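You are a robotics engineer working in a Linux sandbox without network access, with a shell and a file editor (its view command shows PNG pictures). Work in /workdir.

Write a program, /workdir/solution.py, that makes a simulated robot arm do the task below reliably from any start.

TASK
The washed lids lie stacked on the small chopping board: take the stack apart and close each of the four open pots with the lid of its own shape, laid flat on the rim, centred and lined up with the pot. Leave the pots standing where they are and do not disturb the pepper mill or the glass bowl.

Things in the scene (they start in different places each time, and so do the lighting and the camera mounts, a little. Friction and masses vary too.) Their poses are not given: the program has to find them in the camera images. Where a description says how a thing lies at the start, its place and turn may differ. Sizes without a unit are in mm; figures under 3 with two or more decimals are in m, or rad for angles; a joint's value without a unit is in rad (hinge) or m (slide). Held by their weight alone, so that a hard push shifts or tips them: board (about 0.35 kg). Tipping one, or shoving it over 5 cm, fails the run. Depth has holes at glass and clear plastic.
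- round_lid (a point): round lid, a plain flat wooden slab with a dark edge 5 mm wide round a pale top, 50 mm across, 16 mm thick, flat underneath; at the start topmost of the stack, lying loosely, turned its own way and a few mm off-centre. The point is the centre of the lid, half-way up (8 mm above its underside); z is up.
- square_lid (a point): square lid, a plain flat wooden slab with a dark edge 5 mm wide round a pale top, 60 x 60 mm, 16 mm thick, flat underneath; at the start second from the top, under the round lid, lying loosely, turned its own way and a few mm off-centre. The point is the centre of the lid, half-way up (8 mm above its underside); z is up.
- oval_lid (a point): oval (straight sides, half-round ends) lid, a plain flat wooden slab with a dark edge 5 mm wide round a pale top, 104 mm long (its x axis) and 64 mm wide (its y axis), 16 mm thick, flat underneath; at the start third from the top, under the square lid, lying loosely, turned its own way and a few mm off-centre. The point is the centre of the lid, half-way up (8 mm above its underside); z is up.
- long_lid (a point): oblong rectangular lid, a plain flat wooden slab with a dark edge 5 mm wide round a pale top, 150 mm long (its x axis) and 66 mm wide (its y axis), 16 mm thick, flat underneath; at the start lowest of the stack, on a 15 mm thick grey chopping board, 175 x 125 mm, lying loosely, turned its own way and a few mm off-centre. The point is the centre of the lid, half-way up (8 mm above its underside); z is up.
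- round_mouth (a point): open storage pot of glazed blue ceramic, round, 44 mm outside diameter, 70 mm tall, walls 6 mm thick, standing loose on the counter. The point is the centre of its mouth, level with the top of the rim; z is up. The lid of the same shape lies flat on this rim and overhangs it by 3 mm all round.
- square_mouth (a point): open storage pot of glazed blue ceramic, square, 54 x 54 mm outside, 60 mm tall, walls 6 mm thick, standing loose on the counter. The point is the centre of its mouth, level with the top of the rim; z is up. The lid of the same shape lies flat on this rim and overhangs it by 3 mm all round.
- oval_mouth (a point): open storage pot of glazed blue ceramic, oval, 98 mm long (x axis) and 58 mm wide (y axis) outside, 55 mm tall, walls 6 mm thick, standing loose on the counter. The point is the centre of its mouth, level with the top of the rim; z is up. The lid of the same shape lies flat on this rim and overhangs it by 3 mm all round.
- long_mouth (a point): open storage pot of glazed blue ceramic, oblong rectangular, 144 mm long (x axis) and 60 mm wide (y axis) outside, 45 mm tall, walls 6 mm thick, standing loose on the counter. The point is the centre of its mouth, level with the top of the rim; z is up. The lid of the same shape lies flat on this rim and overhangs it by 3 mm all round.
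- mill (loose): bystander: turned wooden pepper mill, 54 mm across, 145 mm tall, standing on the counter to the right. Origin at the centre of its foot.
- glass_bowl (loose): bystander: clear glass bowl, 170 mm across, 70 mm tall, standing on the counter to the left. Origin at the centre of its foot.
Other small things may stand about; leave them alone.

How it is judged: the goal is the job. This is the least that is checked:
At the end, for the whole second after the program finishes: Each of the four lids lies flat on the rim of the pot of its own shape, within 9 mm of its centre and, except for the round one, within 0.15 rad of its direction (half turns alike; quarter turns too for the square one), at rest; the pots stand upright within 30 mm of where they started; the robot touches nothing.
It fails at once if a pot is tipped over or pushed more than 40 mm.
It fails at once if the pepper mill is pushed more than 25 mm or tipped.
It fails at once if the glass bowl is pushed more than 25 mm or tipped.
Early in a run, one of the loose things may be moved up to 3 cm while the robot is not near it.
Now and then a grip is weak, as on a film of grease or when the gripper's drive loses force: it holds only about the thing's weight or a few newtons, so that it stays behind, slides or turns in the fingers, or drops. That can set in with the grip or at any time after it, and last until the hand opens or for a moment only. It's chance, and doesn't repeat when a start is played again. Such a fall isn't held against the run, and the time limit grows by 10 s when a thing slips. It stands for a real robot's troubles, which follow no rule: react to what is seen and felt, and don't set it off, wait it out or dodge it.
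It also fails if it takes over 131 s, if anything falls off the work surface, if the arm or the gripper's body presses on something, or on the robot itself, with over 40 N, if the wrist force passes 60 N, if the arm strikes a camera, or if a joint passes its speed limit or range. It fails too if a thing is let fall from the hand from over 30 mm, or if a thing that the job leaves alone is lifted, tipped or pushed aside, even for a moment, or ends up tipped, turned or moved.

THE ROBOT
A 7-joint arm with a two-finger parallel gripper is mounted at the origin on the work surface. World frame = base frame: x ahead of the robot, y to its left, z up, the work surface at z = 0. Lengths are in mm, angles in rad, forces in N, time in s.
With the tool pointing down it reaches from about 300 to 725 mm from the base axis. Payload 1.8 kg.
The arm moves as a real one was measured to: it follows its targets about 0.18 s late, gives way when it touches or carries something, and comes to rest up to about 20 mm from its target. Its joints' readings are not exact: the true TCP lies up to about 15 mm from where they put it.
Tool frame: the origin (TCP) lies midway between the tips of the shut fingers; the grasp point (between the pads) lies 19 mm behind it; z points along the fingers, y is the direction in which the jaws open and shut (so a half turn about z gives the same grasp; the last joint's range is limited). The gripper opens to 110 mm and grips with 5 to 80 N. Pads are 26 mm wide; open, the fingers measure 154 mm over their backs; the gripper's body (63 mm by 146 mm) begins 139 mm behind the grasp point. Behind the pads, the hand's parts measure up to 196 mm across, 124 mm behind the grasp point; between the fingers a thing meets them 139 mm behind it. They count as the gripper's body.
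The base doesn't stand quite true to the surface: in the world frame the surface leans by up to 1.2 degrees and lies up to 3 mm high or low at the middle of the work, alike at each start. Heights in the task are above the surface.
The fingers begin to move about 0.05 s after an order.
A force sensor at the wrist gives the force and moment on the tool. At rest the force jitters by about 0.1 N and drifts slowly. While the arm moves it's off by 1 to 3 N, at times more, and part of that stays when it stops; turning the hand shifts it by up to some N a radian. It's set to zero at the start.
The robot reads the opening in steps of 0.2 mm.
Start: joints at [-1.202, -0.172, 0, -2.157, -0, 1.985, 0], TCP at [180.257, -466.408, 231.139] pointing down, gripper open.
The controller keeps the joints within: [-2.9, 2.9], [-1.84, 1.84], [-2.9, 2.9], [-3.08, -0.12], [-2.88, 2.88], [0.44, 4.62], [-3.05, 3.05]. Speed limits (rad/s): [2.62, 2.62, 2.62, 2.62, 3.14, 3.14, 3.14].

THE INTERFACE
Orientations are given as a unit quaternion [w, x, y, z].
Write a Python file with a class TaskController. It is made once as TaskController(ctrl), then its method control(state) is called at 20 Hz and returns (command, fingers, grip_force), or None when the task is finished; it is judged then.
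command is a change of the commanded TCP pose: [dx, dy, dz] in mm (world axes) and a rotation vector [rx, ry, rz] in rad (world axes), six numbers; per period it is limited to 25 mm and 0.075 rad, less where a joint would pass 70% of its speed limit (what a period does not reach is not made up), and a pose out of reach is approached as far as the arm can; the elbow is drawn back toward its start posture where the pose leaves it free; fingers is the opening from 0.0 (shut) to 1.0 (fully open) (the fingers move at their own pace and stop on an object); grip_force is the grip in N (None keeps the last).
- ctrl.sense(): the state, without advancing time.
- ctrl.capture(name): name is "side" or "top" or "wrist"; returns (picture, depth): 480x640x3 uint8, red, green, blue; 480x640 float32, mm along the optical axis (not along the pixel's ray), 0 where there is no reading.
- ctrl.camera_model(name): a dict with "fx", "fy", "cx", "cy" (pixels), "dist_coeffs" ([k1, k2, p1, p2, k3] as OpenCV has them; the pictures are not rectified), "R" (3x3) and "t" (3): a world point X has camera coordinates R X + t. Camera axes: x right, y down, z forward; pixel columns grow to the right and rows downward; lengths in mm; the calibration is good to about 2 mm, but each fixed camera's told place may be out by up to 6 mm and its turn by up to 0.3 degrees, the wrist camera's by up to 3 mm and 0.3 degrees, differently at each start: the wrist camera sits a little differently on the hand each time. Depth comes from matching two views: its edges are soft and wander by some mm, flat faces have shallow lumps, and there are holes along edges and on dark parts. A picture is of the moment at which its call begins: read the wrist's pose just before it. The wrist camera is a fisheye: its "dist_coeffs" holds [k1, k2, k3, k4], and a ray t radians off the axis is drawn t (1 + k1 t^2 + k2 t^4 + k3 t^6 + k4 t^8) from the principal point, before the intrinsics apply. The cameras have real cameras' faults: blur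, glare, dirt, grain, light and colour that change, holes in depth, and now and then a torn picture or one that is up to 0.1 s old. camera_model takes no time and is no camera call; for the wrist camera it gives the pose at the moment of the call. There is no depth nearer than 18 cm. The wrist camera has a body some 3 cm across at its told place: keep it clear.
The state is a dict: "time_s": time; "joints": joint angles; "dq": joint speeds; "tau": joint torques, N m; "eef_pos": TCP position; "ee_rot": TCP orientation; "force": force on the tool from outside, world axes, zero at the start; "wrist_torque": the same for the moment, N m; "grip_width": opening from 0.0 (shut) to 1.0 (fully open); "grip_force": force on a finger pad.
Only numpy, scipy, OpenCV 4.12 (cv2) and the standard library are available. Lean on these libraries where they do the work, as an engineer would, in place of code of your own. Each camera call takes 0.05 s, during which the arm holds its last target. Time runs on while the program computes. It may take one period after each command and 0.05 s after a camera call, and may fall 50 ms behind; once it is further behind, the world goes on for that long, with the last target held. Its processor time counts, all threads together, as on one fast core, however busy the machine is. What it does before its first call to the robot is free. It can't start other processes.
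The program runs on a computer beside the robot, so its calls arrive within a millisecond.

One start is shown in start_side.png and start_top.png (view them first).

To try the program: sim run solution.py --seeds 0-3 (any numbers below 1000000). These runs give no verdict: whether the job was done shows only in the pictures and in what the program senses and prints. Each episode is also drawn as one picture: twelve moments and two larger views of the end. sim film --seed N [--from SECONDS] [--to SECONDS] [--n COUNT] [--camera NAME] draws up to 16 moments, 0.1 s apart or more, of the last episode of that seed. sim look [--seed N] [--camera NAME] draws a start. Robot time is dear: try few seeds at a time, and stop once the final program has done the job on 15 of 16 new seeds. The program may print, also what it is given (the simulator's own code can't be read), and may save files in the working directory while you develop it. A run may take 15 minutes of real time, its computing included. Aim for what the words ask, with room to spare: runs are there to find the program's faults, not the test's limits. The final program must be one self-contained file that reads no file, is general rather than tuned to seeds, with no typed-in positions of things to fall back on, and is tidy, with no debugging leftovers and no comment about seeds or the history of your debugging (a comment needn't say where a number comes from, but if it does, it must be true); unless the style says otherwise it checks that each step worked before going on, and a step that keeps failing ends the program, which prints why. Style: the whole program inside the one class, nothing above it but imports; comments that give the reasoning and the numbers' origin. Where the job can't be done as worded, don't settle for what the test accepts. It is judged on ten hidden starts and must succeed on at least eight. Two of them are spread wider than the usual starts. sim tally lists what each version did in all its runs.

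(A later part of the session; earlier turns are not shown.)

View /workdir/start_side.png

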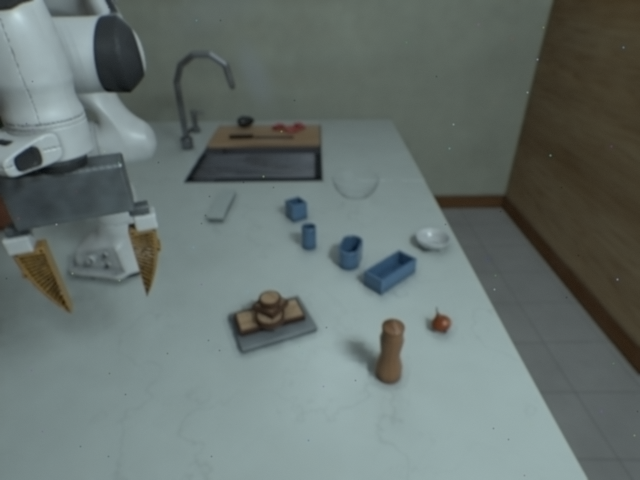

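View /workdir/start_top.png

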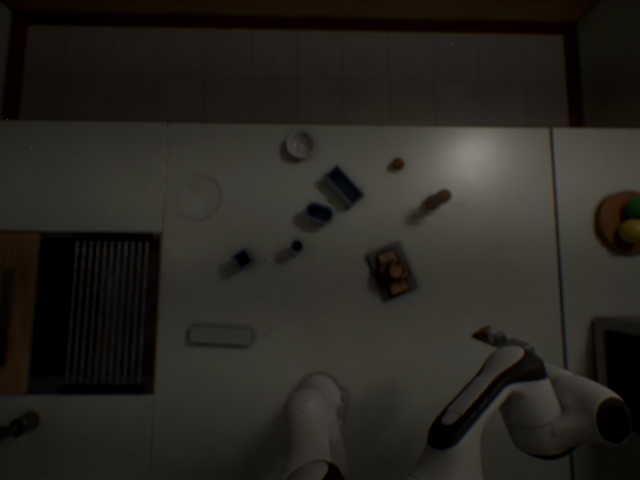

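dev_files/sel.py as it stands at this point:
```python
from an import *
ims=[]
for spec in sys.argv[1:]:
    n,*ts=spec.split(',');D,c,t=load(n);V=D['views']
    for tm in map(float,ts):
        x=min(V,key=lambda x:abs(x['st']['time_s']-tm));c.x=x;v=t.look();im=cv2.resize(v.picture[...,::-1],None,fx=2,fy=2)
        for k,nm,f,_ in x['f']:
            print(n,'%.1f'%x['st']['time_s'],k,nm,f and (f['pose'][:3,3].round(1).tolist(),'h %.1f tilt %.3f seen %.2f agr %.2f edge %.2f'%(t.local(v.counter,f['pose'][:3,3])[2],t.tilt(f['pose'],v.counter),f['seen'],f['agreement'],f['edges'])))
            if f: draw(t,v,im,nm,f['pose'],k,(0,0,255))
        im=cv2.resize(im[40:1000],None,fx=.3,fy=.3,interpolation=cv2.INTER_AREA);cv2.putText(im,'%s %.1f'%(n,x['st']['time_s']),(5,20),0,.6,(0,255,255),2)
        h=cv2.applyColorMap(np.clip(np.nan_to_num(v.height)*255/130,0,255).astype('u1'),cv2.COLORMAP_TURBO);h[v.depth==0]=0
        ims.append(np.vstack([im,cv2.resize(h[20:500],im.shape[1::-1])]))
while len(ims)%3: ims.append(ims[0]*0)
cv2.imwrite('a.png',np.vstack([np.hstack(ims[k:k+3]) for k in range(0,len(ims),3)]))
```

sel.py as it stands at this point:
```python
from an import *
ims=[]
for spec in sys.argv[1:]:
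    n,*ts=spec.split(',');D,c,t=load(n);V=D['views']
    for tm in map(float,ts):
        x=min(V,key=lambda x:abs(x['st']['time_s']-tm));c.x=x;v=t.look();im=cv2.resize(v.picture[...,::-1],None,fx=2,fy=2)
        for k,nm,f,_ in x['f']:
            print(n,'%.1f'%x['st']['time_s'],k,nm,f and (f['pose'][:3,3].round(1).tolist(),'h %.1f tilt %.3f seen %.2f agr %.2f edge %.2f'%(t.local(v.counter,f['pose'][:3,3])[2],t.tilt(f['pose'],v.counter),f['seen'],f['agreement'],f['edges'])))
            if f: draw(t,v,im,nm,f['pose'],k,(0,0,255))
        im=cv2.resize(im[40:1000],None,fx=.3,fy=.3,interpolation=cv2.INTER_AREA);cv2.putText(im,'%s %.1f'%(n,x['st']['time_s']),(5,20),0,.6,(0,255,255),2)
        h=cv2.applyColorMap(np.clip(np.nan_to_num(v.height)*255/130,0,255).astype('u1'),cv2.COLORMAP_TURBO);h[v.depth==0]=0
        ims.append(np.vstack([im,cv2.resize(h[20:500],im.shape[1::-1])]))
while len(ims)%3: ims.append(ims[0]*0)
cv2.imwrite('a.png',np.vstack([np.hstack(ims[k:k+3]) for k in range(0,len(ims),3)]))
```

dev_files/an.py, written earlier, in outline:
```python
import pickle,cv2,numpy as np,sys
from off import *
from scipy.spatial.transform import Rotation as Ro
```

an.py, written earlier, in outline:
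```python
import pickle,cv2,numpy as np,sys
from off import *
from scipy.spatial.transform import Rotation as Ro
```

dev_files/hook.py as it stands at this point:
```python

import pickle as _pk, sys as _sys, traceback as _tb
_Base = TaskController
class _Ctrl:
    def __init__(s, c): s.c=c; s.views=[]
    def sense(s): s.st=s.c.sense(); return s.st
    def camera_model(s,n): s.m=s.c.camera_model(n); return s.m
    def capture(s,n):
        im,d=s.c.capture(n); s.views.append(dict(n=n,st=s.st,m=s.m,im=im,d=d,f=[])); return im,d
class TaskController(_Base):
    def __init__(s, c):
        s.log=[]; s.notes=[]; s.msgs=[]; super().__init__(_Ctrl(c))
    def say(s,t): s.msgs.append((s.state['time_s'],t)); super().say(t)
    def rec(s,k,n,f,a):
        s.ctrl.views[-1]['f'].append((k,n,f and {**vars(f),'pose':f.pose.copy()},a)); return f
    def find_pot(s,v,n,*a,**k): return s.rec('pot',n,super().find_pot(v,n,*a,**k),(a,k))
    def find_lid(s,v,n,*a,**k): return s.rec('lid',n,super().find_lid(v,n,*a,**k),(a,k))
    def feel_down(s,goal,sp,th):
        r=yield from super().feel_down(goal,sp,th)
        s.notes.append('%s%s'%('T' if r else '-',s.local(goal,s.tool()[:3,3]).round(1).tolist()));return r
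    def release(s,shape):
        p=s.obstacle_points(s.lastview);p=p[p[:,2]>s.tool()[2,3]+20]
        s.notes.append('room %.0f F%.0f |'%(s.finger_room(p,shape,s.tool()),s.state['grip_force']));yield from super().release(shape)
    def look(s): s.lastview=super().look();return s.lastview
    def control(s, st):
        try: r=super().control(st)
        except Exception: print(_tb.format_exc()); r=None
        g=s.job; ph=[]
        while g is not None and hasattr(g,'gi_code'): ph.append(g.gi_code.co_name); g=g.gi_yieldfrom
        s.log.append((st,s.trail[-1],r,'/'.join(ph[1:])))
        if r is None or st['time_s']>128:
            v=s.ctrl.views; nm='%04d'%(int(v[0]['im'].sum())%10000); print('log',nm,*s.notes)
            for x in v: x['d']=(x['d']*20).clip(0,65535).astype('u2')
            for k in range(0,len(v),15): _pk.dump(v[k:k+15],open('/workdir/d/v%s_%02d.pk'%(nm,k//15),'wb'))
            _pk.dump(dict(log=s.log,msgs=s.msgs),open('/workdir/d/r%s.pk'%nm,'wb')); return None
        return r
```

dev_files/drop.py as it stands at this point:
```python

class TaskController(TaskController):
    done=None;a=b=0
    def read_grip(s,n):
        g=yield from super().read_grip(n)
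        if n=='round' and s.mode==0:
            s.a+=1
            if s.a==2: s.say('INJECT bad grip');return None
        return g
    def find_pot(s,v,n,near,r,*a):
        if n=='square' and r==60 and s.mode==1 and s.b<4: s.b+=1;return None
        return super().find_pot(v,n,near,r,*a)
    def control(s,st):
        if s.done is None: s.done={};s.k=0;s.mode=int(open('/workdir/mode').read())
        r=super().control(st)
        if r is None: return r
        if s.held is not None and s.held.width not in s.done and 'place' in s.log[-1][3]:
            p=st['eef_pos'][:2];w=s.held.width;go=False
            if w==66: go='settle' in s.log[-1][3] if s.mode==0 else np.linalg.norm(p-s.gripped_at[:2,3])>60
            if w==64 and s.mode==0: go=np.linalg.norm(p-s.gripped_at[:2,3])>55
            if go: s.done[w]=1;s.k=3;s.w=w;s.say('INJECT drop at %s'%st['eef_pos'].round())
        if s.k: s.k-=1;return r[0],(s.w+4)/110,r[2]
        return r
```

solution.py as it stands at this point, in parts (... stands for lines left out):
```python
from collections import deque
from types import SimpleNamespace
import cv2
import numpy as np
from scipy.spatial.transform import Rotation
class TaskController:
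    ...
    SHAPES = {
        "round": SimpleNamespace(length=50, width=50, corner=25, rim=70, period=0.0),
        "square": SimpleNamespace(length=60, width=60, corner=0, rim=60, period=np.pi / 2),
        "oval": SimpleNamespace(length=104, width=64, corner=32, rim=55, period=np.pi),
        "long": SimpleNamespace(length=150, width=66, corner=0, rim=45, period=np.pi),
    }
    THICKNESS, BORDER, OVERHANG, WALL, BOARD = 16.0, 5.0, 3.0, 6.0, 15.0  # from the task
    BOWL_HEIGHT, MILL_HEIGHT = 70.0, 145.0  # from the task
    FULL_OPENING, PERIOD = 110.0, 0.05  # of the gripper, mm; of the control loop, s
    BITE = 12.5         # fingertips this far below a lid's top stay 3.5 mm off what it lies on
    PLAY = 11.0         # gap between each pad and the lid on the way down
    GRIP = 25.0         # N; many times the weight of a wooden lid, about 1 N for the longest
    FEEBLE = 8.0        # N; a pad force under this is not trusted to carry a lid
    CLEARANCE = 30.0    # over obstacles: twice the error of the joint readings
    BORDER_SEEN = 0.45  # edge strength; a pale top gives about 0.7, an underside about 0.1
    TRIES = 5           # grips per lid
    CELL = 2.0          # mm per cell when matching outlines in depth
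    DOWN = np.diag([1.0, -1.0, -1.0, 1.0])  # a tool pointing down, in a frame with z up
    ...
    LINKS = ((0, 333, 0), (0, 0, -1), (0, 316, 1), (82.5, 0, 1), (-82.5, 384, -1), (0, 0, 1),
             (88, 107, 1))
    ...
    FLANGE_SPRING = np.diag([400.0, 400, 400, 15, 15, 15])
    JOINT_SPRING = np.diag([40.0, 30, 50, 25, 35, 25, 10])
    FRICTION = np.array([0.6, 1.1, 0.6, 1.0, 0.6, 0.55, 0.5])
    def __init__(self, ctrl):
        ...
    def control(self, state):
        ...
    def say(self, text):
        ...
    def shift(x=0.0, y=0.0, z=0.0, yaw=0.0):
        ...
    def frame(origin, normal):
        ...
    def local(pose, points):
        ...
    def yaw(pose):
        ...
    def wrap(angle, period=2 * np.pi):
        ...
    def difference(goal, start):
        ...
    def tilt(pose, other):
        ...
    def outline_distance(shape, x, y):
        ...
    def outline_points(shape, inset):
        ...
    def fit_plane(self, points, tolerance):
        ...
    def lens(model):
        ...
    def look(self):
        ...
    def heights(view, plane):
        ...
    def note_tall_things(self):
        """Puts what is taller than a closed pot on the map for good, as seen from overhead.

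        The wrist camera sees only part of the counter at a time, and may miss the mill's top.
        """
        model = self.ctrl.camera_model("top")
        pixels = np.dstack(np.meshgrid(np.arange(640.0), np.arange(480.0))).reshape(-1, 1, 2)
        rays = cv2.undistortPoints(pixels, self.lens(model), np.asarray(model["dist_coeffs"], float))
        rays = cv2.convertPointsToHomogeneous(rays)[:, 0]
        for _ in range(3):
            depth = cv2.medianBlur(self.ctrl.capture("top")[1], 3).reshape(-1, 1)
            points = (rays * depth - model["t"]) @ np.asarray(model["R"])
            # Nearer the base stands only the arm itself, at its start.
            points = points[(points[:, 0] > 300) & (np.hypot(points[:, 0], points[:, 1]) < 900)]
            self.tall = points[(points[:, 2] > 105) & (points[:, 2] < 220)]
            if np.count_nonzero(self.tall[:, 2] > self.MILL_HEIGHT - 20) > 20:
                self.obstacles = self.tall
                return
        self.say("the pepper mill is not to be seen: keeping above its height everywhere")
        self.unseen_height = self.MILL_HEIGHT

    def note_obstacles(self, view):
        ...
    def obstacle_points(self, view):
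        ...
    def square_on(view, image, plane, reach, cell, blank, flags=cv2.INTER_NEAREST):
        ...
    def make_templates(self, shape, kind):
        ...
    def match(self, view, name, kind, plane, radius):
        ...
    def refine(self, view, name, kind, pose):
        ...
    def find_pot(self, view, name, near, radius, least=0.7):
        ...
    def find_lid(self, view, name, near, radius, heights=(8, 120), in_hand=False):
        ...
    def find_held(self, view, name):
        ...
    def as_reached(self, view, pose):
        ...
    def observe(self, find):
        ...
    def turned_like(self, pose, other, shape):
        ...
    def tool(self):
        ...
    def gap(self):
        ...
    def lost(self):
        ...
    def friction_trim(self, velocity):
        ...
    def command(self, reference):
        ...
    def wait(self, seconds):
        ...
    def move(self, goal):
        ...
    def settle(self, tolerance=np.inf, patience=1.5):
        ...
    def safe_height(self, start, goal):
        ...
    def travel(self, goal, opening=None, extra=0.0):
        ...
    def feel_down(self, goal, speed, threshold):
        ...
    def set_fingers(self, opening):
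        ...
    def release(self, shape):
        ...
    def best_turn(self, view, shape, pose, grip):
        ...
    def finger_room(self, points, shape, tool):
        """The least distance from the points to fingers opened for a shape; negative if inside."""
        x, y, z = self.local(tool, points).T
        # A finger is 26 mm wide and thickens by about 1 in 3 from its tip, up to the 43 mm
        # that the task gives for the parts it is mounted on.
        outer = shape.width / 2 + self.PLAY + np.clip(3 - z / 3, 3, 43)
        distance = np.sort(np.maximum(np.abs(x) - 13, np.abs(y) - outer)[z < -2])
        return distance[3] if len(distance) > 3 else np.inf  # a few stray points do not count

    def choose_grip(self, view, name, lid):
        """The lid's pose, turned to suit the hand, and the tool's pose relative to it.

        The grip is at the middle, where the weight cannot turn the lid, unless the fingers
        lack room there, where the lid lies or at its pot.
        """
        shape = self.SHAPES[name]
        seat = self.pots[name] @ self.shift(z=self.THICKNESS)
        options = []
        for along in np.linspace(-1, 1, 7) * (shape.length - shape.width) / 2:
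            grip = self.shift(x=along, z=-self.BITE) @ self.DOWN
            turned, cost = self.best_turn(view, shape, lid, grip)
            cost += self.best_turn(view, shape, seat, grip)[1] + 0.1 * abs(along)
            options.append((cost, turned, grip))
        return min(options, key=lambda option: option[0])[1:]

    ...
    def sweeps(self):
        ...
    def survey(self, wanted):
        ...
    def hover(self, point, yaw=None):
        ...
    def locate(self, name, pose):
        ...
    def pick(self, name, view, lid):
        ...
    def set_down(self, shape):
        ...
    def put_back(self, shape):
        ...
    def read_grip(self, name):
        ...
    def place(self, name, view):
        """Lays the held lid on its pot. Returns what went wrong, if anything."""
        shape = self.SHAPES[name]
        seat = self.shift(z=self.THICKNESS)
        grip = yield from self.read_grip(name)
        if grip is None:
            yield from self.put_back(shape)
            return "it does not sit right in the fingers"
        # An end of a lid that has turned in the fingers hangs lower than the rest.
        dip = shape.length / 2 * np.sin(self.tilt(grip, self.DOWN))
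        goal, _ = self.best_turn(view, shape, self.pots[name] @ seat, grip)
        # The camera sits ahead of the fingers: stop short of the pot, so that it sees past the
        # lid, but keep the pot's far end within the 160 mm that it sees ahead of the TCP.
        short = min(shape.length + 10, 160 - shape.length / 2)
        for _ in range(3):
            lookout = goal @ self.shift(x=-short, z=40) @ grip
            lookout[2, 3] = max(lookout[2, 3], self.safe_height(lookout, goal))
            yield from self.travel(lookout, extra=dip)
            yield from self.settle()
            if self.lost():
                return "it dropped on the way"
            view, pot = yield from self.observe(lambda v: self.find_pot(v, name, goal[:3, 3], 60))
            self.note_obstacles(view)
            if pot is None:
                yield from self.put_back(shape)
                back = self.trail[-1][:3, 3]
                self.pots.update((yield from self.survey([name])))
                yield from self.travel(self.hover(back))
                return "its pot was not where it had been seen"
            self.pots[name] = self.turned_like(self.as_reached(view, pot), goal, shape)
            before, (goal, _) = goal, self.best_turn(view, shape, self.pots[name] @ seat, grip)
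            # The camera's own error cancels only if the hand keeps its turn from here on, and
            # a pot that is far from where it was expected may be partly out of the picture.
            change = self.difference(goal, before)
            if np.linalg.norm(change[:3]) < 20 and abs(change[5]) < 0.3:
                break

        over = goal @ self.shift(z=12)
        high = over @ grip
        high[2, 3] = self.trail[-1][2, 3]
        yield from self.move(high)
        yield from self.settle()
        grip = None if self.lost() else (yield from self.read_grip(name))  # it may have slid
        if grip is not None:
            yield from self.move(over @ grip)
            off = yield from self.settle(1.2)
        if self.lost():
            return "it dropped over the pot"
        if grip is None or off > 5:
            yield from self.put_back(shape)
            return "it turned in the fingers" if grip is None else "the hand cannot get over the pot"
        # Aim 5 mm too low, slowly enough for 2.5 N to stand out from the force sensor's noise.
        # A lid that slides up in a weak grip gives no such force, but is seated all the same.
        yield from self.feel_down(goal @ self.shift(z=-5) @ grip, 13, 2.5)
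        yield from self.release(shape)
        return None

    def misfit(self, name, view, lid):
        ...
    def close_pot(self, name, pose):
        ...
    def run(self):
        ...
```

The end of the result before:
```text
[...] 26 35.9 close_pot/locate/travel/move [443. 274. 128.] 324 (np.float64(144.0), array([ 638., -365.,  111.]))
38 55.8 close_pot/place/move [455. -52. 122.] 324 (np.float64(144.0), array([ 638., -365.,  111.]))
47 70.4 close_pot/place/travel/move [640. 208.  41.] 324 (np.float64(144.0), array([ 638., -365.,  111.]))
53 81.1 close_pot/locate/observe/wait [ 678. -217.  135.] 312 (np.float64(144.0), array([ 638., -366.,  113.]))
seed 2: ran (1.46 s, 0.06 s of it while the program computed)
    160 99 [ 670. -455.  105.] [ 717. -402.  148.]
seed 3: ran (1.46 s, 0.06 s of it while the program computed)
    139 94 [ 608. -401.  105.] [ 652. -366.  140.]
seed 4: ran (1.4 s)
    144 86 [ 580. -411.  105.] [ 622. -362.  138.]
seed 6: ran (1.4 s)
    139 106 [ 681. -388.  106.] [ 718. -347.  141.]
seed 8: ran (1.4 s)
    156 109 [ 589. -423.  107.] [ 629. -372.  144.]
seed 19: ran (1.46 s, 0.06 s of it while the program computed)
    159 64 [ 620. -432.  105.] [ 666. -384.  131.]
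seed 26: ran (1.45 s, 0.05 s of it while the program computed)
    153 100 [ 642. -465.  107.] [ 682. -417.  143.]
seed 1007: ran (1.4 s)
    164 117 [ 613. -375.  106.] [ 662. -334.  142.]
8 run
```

```bash
cd /workdir; python3 - <<'E'
s=open('solution.py').read()
a='''            self.tall = points[(points[:, 2] > 105)'''
s=s.replace(a,'''            low = points[np.abs(points[:, 2]) < 30]
            if len(low) < 5000:
                continue
            points[:, 2] = self.local(self.fit_plane(low, 5.0), points)[:, 2]
'''+a)
open('solution.py','w').write(s)
E
cat solution.py dev_files/hook.py > dev.py; sed -i 's/^    def look(s):/    def note_tall_things(s): super().note_tall_things();s.ctrl.views.clear();print("mill",s.tall.max(0).round())\n&/' dev.py; sim run dev.py --seeds 1007,4,26,19 | grep -v drawn; sim tally | tail -1
```

```text
seed 1007: ran (78.03 s, 2.38 s of it while the program computed)
  peaks (forces smoothed over 0.04 s; joint_speed as a share of its limit): {'wrist_N': 3.39, 'joint_speed': 0.46}
  printed:
    mill [ 661. -336.  137.]
    [ 21.4 s] round lid: on its pot, 1.2 mm off centre, turned 0.000, +0.7 mm high, leaning 0.00
    [ 37.4 s] square lid: on its pot, 1.3 mm off centre, turned 0.000, +0.6 mm high, leaning 0.00
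    [ 56.2 s] oval lid: on its pot, 1.4 mm off centre, turned 0.000, +0.6 mm high, leaning 0.00
    [ 76.5 s] long lid: on its pot, 0.8 mm off centre, turned 0.000, +0.6 mm high, leaning 0.00
    [ 76.5 s] all four pots are closed
    log 2940 -[-0.5, 0.6, -1.6] T[0.5, 0.2, -5.8] room 411 F25 | -[-0.4, -0.2, -1.6] T[0.7, -0.3, -5.7] room 108 F25 | -[0.3, -0.6, -1.5] T[0.6, -0.2, -6.9] room 204 F25 | -[-0.8, -0.8, -1.4] T[0.8, 0.7, -4.9] room 116 F25 |
seed 4: ran (75.76 s, 2.31 s of it while the program computed)
  peaks (forces smoothed over 0.04 s; joint_speed as a share of its limit): {'wrist_N': 3.09, 'joint_speed': 0.39}
  printed:
    mill [ 622. -362.  140.]
    [ 20.9 s] round lid: on its pot, 0.9 mm off centre, turned 0.000, +0.2 mm high, leaning 0.00
    [ 37.6 s] square lid: on its pot, 1.1 mm off centre, turned 0.012, +0.2 mm high, leaning 0.00
    [ 56.4 s] oval lid: on its pot, 1.3 mm off centre, turned 0.008, +0.3 mm high, leaning 0.00
    [ 74.1 s] long lid: on its pot, 1.6 mm off centre, turned 0.005, +0.2 mm high, leaning 0.00
    [ 74.1 s] all four pots are closed
    log 9692 -[-0.5, -0.1, -1.4] T[0.3, 0.1, -4.9] room 330 F25 | -[-0.3, -0.2, -1.8] T[0.5, -0.6, -5.4] room 245 F25 | -[0.2, -0.4, -1.8] T[0.1, 0.5, -4.3] room 13 F25 | -[-0.2, -0.3, -1.6] T[0.5, 1.1, -5.3] room 90 F25 |
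seed 26: ran (88.61 s, 2.61 s of it while the program computed)
  peaks (forces smoothed over 0.04 s; joint_speed as a share of its limit): {'wrist_N': 3.23, 'joint_speed': 0.37}
  printed:
    mill [ 684. -418.  142.]
    [ 24.6 s] round lid: on its pot, 0.8 mm off centre, turned 0.000, +0.1 mm high, leaning 0.00
    [ 43.1 s] square lid: on its pot, 1.3 mm off centre, turned 0.000, +0.1 mm high, leaning 0.00
    [ 64.5 s] oval lid: on its pot, 1.2 mm off centre, turned 0.000, +0.1 mm high, leaning 0.00
    [ 87.0 s] long lid: on its pot, 1.1 mm off centre, turned 0.005, +0.1 mm high, leaning 0.00
    [ 87.0 s] all four pots are closed
    log 2158 -[-1.1, -0.6, -1.6] T[0.1, -0.0, -4.6] room 463 F25 | -[-0.9, -0.2, -1.4] T[0.7, 0.8, -5.3] room 294 F25 | -[-0.5, -0.3, -1.6] T[0.1, -0.3, -4.9] room 121 F25 | -[-0.7, 0.9, -1.6] T[0.0, -0.7, -5.6] room 114 F25 |
seed 19: ran (81.28 s, 2.38 s of it while the program computed)
  peaks (forces smoothed over 0.04 s; joint_speed as a share of its limit): {'wrist_N': 3.04, 'joint_speed': 0.41}
  printed:
    mill [ 673. -384.  144.]
    [ 23.0 s] round lid: on its pot, 0.9 mm off centre, turned 0.000, +0.2 mm high, leaning 0.00
    [ 38.1 s] square lid: on its pot, 1.3 mm off centre, turned 0.000, +0.2 mm high, leaning 0.00
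    [ 59.9 s] oval lid: on its pot, 1.2 mm off centre, turned 0.000, +0.2 mm high, leaning 0.00
    [ 79.7 s] long lid: on its pot, 1.6 mm off centre, turned 0.000, +0.2 mm high, leaning 0.00
    [ 79.7 s] all four pots are closed
    log 5250 -[-1.4, 0.1, -1.3] T[0.8, 0.4, -5.3] room 366 F25 | -[-0.7, -0.4, -1.3] T[-0.0, 0.7, -4.9] room 190 F25 | -[-0.3, 0.2, -1.8] T[-0.2, -0.4, -5.8] room 237 F25 | -[-0.9, -0.4, -1.3] T[0.6, -0.5, -5.7] room 5 F25 |
4 run
The program as it stands hasn't run.
```

```bash
cd /workdir; sim tally | tail -3; sim run solution.py --seeds 2000-2015 > final.log; grep -E "^seed.*(ran|stopped)" final.log; grep -c "all four" final.log; grep -E "^ +\[" final.log | grep -v -E "on its pot, |all four"; grep -E "on its pot" final.log | awk '{for(i=1;i<=NF;i++){if($i=="off"&&$(i-2)>m)m=$(i-2); if($i=="turned"&&$(i+1)+0>t)t=$(i+1)+0}}END{print NR,m,t}'; grep -o "joint_speed': [0-9.]*" final.log | sort | tail -1; sim tally | tail -1
```

```text
version 13, devtop.py: 8 runs, on seeds 2-4,6,8,19,26,1007; peak wrist force 0 N, highest fall 0 mm, largest shift of a thing to be left alone 0 mm
version 14, dev.py: 4 runs, on seeds 4,19,26,1007; peak wrist force 3 N, highest fall 0 mm, largest shift of a thing to be left alone 0 mm
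The program as it stands hasn't run.
seed 2000: ran (77.2 s, 2.75 s of it while the program computed)
seed 2001: ran (75.46 s, 2.66 s of it while the program computed)
seed 2002: ran (103.6 s, 3.1 s of it while the program computed)
seed 2003: ran (75.99 s, 2.74 s of it while the program computed)
seed 2004: ran (76.76 s, 2.21 s of it while the program computed)
seed 2005: ran (70.08 s, 2.73 s of it while the program computed)
seed 2006: ran (70.57 s, 3.07 s of it while the program computed)
seed 2007: ran (91.01 s, 4.41 s of it while the program computed)
seed 2008: ran (84.06 s, 1.91 s of it while the program computed)
seed 2009: ran (74.63 s, 2.88 s of it while the program computed)
seed 2010: ran (80.5 s, 2.8 s of it while the program computed)
seed 2011: ran (81.38 s, 2.42 s of it while the program computed)
seed 2012: ran (73.91 s, 2.76 s of it while the program computed)
seed 2013: ran (74.3 s, 2.55 s of it while the program computed)
seed 2014: ran (86.14 s, 3.34 s of it while the program computed)
seed 2015: ran (83.52 s, 2.52 s of it while the program computed)
16
    [ 87.5 s] long lid: its pot was not where it had been seen
    [ 48.1 s] oval lid: it stayed behind
    [ 74.8 s] long lid: it stayed behind
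    [ 29.1 s] square lid: it stayed behind
    [ 29.8 s] square lid: it stayed behind
    [ 71.0 s] long lid: it stayed behind
    [ 15.9 s] round lid: the grip went weak
    [ 21.0 s] round lid: it stayed behind
64 2.6 0.025
joint_speed': 0.48
version 15, solution.py as it stands: 16 runs, on seeds 2000-2015; peak wrist force 4 N, highest fall 1 mm, largest shift of a thing to be left alone 0 mm
```

```bash
cd /workdir; sim run dev.py --seeds 2002 > x.log; grep -v peaks x.log | cut -c1-130; n=$(grep -o "log [0-9]*" x.log | cut -c5-); python3 an.py $n v | grep "pot long" | cut -c1-120; ts=$(python3 an.py $n v | grep "pot long" | awk 'NR>3{print $2}' | awk 'NR%2' | head -6 | paste -sd,); python3 sel.py $n,$ts >/dev/null
```

View /workdir/a.png

```text
seed 2002: ran (104.42 s, 3.07 s of it while the program computed)
  printed:
    mill [ 659. -338.  139.]
    [ 21.5 s] round lid: on its pot, 0.5 mm off centre, turned 0.000, +0.6 mm high, leaning 0.00
    [ 38.5 s] square lid: on its pot, 1.2 mm off centre, turned 0.000, +0.5 mm high, leaning 0.00
    [ 57.4 s] oval lid: on its pot, 1.0 mm off centre, turned 0.006, +0.5 mm high, leaning 0.00
    [ 88.0 s] long lid: its pot was not where it had been seen
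    [102.9 s] long lid: on its pot, 0.8 mm off centre, turned 0.003, +0.5 mm high, leaning 0.00
    [102.9 s] all four pots are closed
    log 9856 -[-0.6, -0.3, -1.7] T[0.6, -0.1, -5.8] room 419 F25 | -[-0.6, 0.5, -1.6] T[0.2, 0.7, -5.1] room 103 F25 | -[0.8, -0.9
seed 2002 drawn, picture: /workdir/pics/film_64_2002.png
1 run
0 2.3 pot long ([642.7, -102.2, 44.9], 'yaw 2.783 h 45.0 tilt 0.000 seen 0.98 agr 0.86 edge 0.54')
1 4.5 pot long ([648.5, -101.7, 51.7], 'yaw 2.779 h 44.9 tilt 0.000 seen 0.99 agr 0.65 edge 0.60')
2 6.5 pot long None
45 68.6 pot long None
46 68.7 pot long None
47 68.8 pot long None
48 68.9 pot long None
49 80.3 pot long ([647.5, -102.7, 46.6], 'yaw 2.784 h 45.0 tilt 0.000 seen 0.98 agr 0.84 edge 0.53')
50 82.0 pot long ([650.5, -100.7, 52.2], 'yaw 2.783 h 45.0 tilt 0.000 seen 0.97 agr 0.73 edge 0.61')
51 83.7 pot long None
60 96.5 pot long ([648.8, -93.5, 49.6], 'yaw 2.798 h 45.0 tilt 0.000 seen 0.48 agr 0.97 edge 0.67')
61 96.7 pot long ([648.9, -93.3, 49.7], 'yaw 2.788 h 45.0 tilt 0.000 seen 0.48 agr 0.97 edge 0.66')
```

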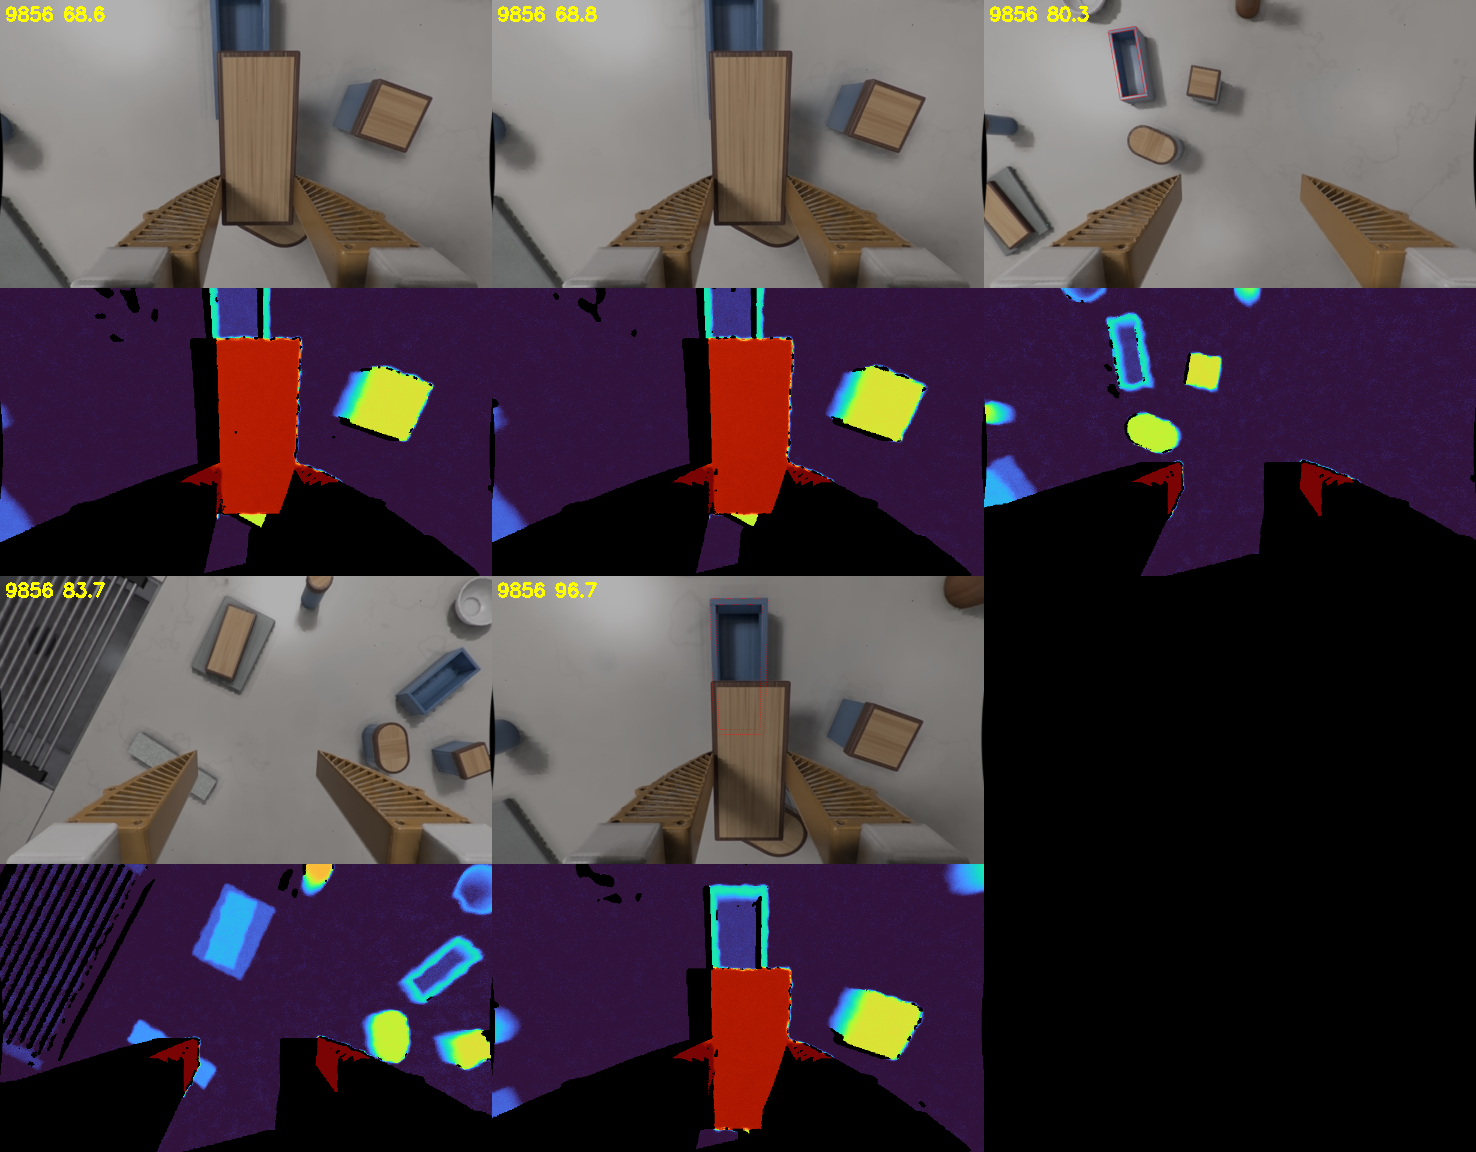

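```bash
cd /workdir; cat > ob2.py <<'E'
from an import *
for n in sys.argv[1:]:
  D,c,t=load(n);best={}
  for i,x in enumerate(D['views']):
    c.x=x;v=t.look();f=x['f'];T0=x['st']['time_s']
    if not f: continue
    for k,nm,g,a in f:
        if k=='pot' and g and (i>2 or g['score']>best.get(nm,0)): best[nm]=g['score'];t.pots[nm]=g['pose']
    k,nm,g,a=f[0]
    if k=='lid' and (a[1].get('in_hand') or (a[0][1]==90 and g and v.tool[2,3]-g['pose'][2,3]<35)): continue
    t.note_obstacles(v)
    if k=='lid' and g and i>2 and nm in('oval','long') and v.tool[2,3]-g['pose'][2,3]>35 and t.local(v.counter,g['pose'][:3,3])[2]<50:
        sh=t.SHAPES[nm];out=[]
        for P in (g['pose'],t.pots[nm]@t.shift(z=16)):
            p=t.obstacle_points(v);X,Y,_=t.local(P,p).T;p=p[(np.hypot(X,Y)<160)&(t.outline_distance(sh,X,Y)>8)]
            out.append([round(float(min(99,t.finger_room(p,sh,P@t.shift(x=a_,z=-12.5)@t.DOWN)))) for a_ in (-28,0,28)])
            x_,y_,z_=t.local(P@t.shift(z=-12.5)@t.DOWN,p).T;m=(z_<-2)&(abs(x_)<20)&(abs(y_)<60)
            if m.any(): out.append(np.c_[x_,y_,z_][m][:4].round().tolist())
        print(n,round(T0),nm,out)
E
python3 ob2.py 9856 2940 9692 5250 2158 | uniq -w 12
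```

```text
9856 42 oval [[99, 99, 99], [63, 63, 63]]
9856 60 long [[99, 99, 99], [[-19.0, -48.0, -29.0]], [-4, -6, 5], [[10.0, 41.0, -3.0], [10.0, 41.0, -7.0], [6.0, 43.0, -3.0], [6.0, 43.0, -7.0]]]
9856 86 long [[99, 99, 99], [70, 63, 59]]
9856 87 long [[99, 99, 99], [70, 63, 59]]
9856 88 long [[99, 99, 99], [70, 63, 59]]
2940 39 oval [[99, 99, 99], [53, 25, 2], [[13.0, 40.0, -3.0], [-4.0, 40.0, -3.0]]]
2940 58 long [[99, 99, 99], [92, 99, 99]]
2940 59 long [[99, 99, 99], [92, 99, 99]]
9692 40 oval [[99, 99, 99], [35, 15, 3]]
9692 59 long [[99, 99, 99], [99, 99, 99]]
5250 40 oval [[79, 79, 80], [99, 99, 99]]
5250 63 long [[99, 99, 99], [17, 10, 9]]
5250 64 long [[99, 99, 99], [17, 10, 9]]
2158 46 oval [[51, 43, 43], [99, 99, 99]]
2158 69 long [[77, 99, 99], [99, 99, 99]]
```

```bash
cd /workdir; python3 - <<'E'
s=open('solution.py').read()
def rep(a,b):
    global s
    assert s.count(a)==1,a;s=s.replace(a,b)
rep("[z < -2])","[z < -4])")
rep("return distance[3] if len(distance) > 3 else np.inf  # a few stray points do not count","return distance[10] if len(distance) > 10 else np.inf  # a few stray points do not count")
rep('''        for along in np.linspace(-1, 1, 7) * (shape.length - shape.width) / 2:
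''','''        # A lid gripped far behind its middle would hide its pot from the camera.
        for along in np.linspace(-1 / 3, 1, 5) * (shape.length - shape.width) / 2:
''')
rep("short = min(shape.length + 10, 160 - shape.length / 2)","short = min(shape.length + 10, 160 - shape.length / 2 + grip[0, 3])")
open('solution.py','w').write(s)
E
python3 ob2.py 9856 2940 9692 5250 | uniq -w 12 | cut -c1-90
cat > t.py <<'E'

class TaskController(TaskController):
    def choose_grip(s,v,n,lid):
        sh=s.SHAPES[n];f=float(open('/workdir/mode').read());g=s.shift(x=f*(sh.length-sh.width)/2,z=-s.BITE)@s.DOWN
        return s.best_turn(v,sh,lid,g)[0],g
E
cat solution.py dev_files/hook.py t.py > devoff.py; sed -i 's/^    def look(s):/    def note_tall_things(s): super().note_tall_things();s.ctrl.views.clear()\n&/' devoff.py
for m in 1 -0.334; do echo $m > mode; sim run devoff.py --seeds 2002 > x.log; grep -E "^ +\[" x.log; python3 an.py $(grep -o "log [0-9]*" x.log | cut -c5-) v | grep -E "pot (long|oval)" | tail -4| cut -c1-120; done; sim tally | tail -2
```

```text
9856 42 oval [[99, 99, 99], [67, 67, 67]]
9856 60 long [[99, 99, 99], [[-19.0, -48.0, -29.0]], [12, 31, 43], [[10.0, 41.0, -3.0], [1
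9856 86 long [[99, 99, 99], [73, 65, 61]]
9856 87 long [[99, 99, 99], [73, 66, 61]]
9856 88 long [[99, 99, 99], [72, 65, 61]]
2940 39 oval [[99, 99, 99], [99, 99, 99], [[13.0, 40.0, -3.0], [-4.0, 40.0, -3.0]]]
2940 58 long [[99, 99, 99], [93, 99, 99]]
2940 59 long [[99, 99, 99], [93, 99, 99]]
9692 40 oval [[99, 99, 99], [37, 16, 5]]
9692 59 long [[99, 99, 99], [99, 99, 99]]
5250 40 oval [[98, 98, 98], [99, 99, 99]]
5250 63 long [[99, 99, 99], [20, 12, 12]]
5250 64 long [[99, 99, 99], [20, 12, 12]]
    [ 21.3 s] round lid: on its pot, 0.8 mm off centre, turned 0.000, +0.6 mm high, leaning 0.00
    [ 38.5 s] square lid: on its pot, 1.4 mm off centre, turned 0.000, +0.5 mm high, leaning 0.00
    [ 57.6 s] oval lid: on its pot, 1.1 mm off centre, turned 0.000, +0.5 mm high, leaning 0.00
    [ 75.6 s] long lid: on its pot, 3.5 mm off centre, turned 0.005, +0.5 mm high, leaning 0.00
    [ 75.6 s] all four pots are closed
33 51.6 pot oval ([472.4, -58.8, 56.6], 'yaw 0.657 h 55.0 tilt 0.000 seen 0.88 agr 0.94 edge 0.64')
34 51.7 pot oval ([472.4, -58.8, 56.6], 'yaw 0.657 h 55.0 tilt 0.000 seen 0.88 agr 0.95 edge 0.64')
45 69.1 pot long ([648.9, -93.7, 49.7], 'yaw 2.793 h 45.0 tilt 0.000 seen 0.80 agr 0.91 edge 0.66')
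46 69.2 pot long ([648.7, -93.6, 49.7], 'yaw 2.793 h 45.0 tilt 0.000 seen 0.79 agr 0.91 edge 0.66')
    [ 21.5 s] round lid: on its pot, 0.6 mm off centre, turned 0.000, +0.6 mm high, leaning 0.00
    [ 38.6 s] square lid: on its pot, 1.1 mm off centre, turned 0.000, +0.5 mm high, leaning 0.00
    [ 57.4 s] oval lid: on its pot, 1.5 mm off centre, turned 0.000, +0.5 mm high, leaning 0.00
    [ 75.1 s] long lid: on its pot, 1.1 mm off centre, turned 0.001, +0.5 mm high, leaning 0.00
    [ 75.1 s] all four pots are closed
33 51.7 pot oval ([472.2, -58.9, 56.4], 'yaw 0.656 h 55.0 tilt 0.000 seen 0.85 agr 0.97 edge 0.65')
34 51.8 pot oval ([472.2, -58.9, 56.4], 'yaw 0.656 h 55.0 tilt 0.000 seen 0.85 agr 0.95 edge 0.65')
45 68.7 pot long ([648.9, -93.5, 49.7], 'yaw 2.794 h 45.0 tilt 0.000 seen 0.42 agr 0.98 edge 0.68')
46 68.8 pot long ([648.9, -93.5, 49.6], 'yaw 2.794 h 44.9 tilt 0.000 seen 0.41 agr 0.96 edge 0.69')
version 16, devoff.py: 2 runs, on seeds 2002; peak wrist force 4 N, highest fall 0 mm, largest shift of a thing to be left alone 0 mm
The program as it stands hasn't run.
```

```bash
cd /workdir; sim run solution.py --seeds 3000-3015 > final.log; grep -E "^seed.*(ran|stopped)" final.log | cut -c1-28 | paste -sd' '; grep -c "all four" final.log; awk '/^seed.*(ran|stopped)/{s=$2} /^ +\[/&&!/on its pot, |all four/{print s,$0}' final.log; grep -E "on its pot" final.log | awk '{for(i=1;i<=NF;i++){if($i=="off"&&$(i-2)>m)m=$(i-2); if($i=="turned"&&$(i+1)+0>t)t=$(i+1)+0}}END{print NR,m,t}'; grep -o "joint_speed': [0-9.]*" final.log | sort | tail -1; sim tally | tail -1
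python3 -c "
import cv2,numpy as np,glob
I=[]
for k in range(3000,3016):
    f=cv2.imread(glob.glob('pics/film_*_%d.png'%k)[-1])
    i=cv2.resize(f[510:660,970:1160],(380,300),interpolation=cv2.INTER_CUBIC).astype('f4');i=np.clip(i*140/np.median(i),0,255).astype('u1');cv2.putText(i,str(k),(3,290),0,.6,(0,0,255),2);I.append(i)
cv2.imwrite('a.png',np.vstack([np.hstack(I[k:k+4]) for k in range(0,16,4)]))"
```

View /workdir/a.png

```text
seed 3000: ran (69.7 s, 2.15 seed 3001: ran (80.18 s, 2.8 seed 3002: ran (72.72 s, 2.0 seed 3003: ran (81.68 s, 2.7 seed 3004: ran (72.04 s, 2.5 seed 3005: ran (79.99 s, 2.5 seed 3006: ran (75.36 s, 2.3 seed 3007: ran (72.83 s, 2.4 seed 3008: ran (83.63 s, 3.0 seed 3009: ran (78.19 s, 2.7 seed 3010: ran (83.07 s, 2.8 seed 3011: ran (74.94 s, 2.2 seed 3012: ran (74.34 s, 1.9 seed 3013: ran (83.78 s, 2.0 seed 3014: ran (73.38 s, 2.5 seed 3015: ran (70.05 s, 2.6
16
3001:     [ 15.4 s] round lid: the grip went weak
3003:     [ 30.3 s] square lid: it stayed behind
3005:     [ 15.9 s] round lid: the grip went weak
3008:     [ 29.0 s] square lid: it stayed behind
3008:     [ 35.0 s] square lid: it stayed behind
3009:     [ 61.5 s] long lid: it stayed behind
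3010:     [ 31.0 s] square lid: it stayed behind
64 2.2 0.013
joint_speed': 0.48
version 17, solution.py as it stands: 16 runs, on seeds 3000-3015; peak wrist force 4 N, highest fall 0 mm, largest shift of a thing to be left alone 0 mm
```

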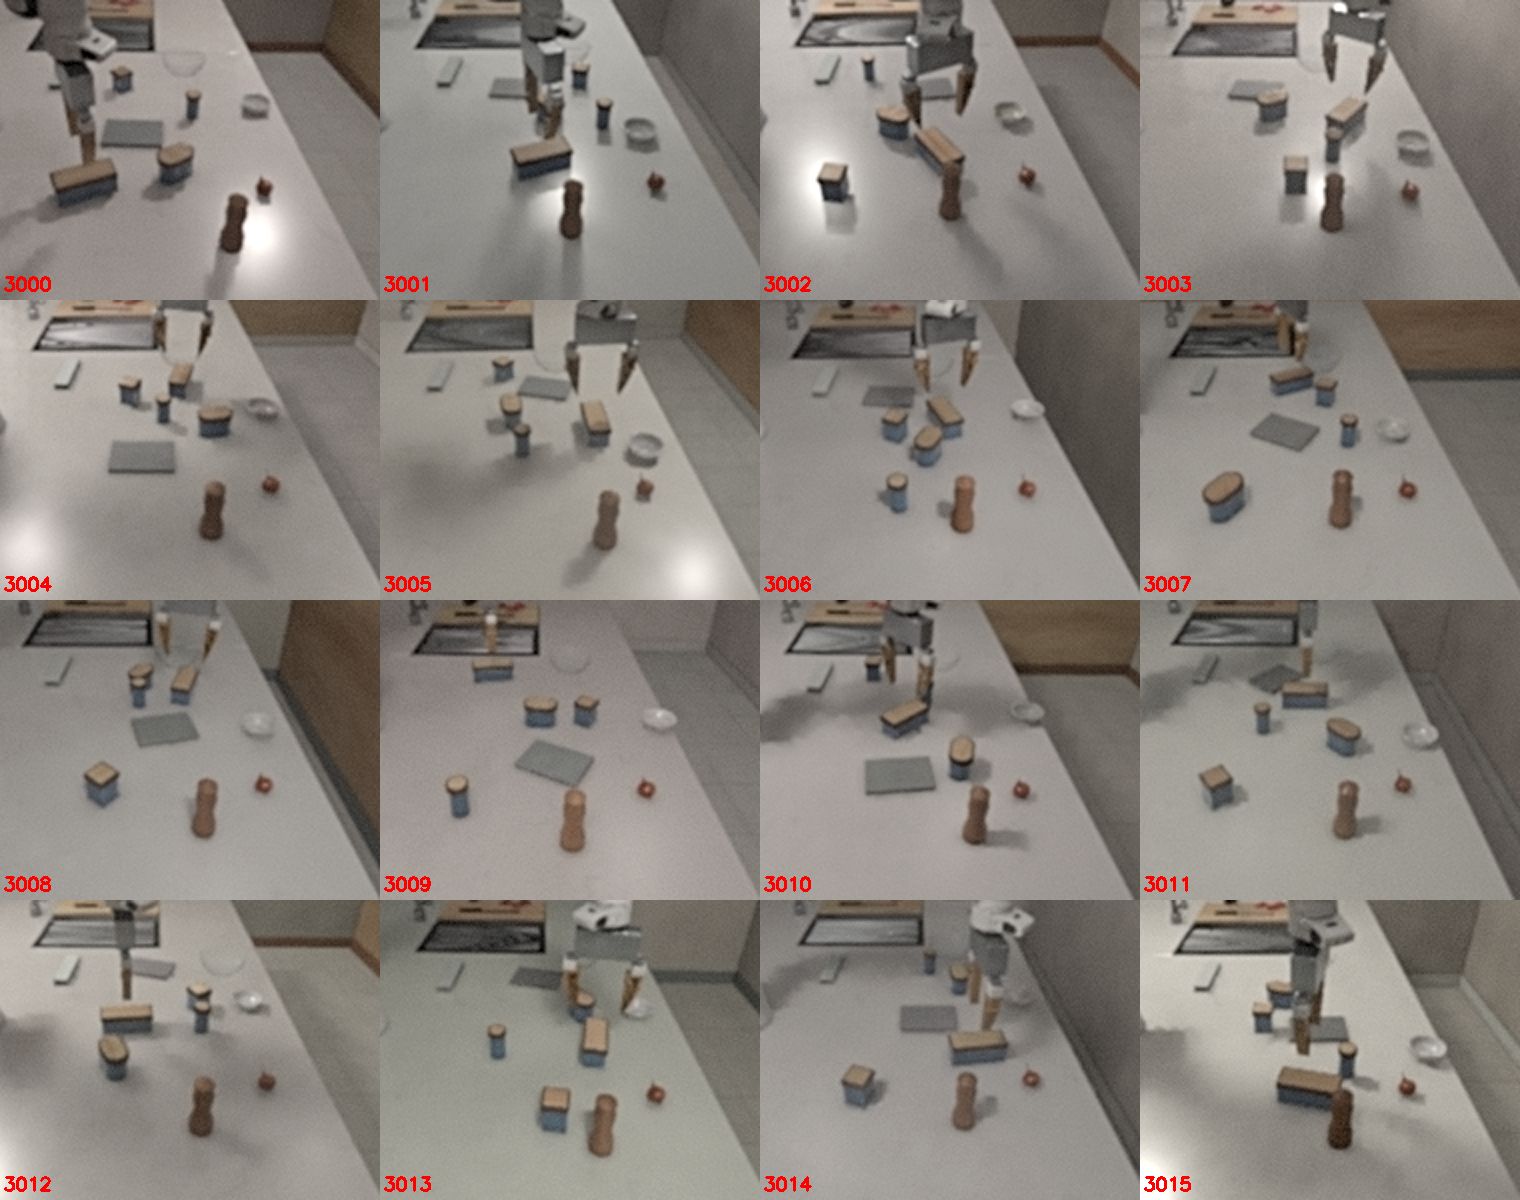

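```bash
cd /workdir; rm -rf d __pycache__; for f in *; do case $f in solution.py|start_*|pics|dev_files) ;; *) mv -f $f dev_files/;; esac; done; ls; head -9 solution.py; grep -n -i -E "seed|debug|open\(" solution.py; sim tally | tail -1
```

```text
dev_files
pics
solution.py
start_side.png
start_top.png
from collections import deque
from types import SimpleNamespace

import cv2
import numpy as np
from scipy.spatial.transform import Rotation


class TaskController:
version 17, solution.py as it stands: 16 runs, on seeds 3000-3015; peak wrist force 4 N, highest fall 0 mm, largest shift of a thing to be left alone 0 mm
```

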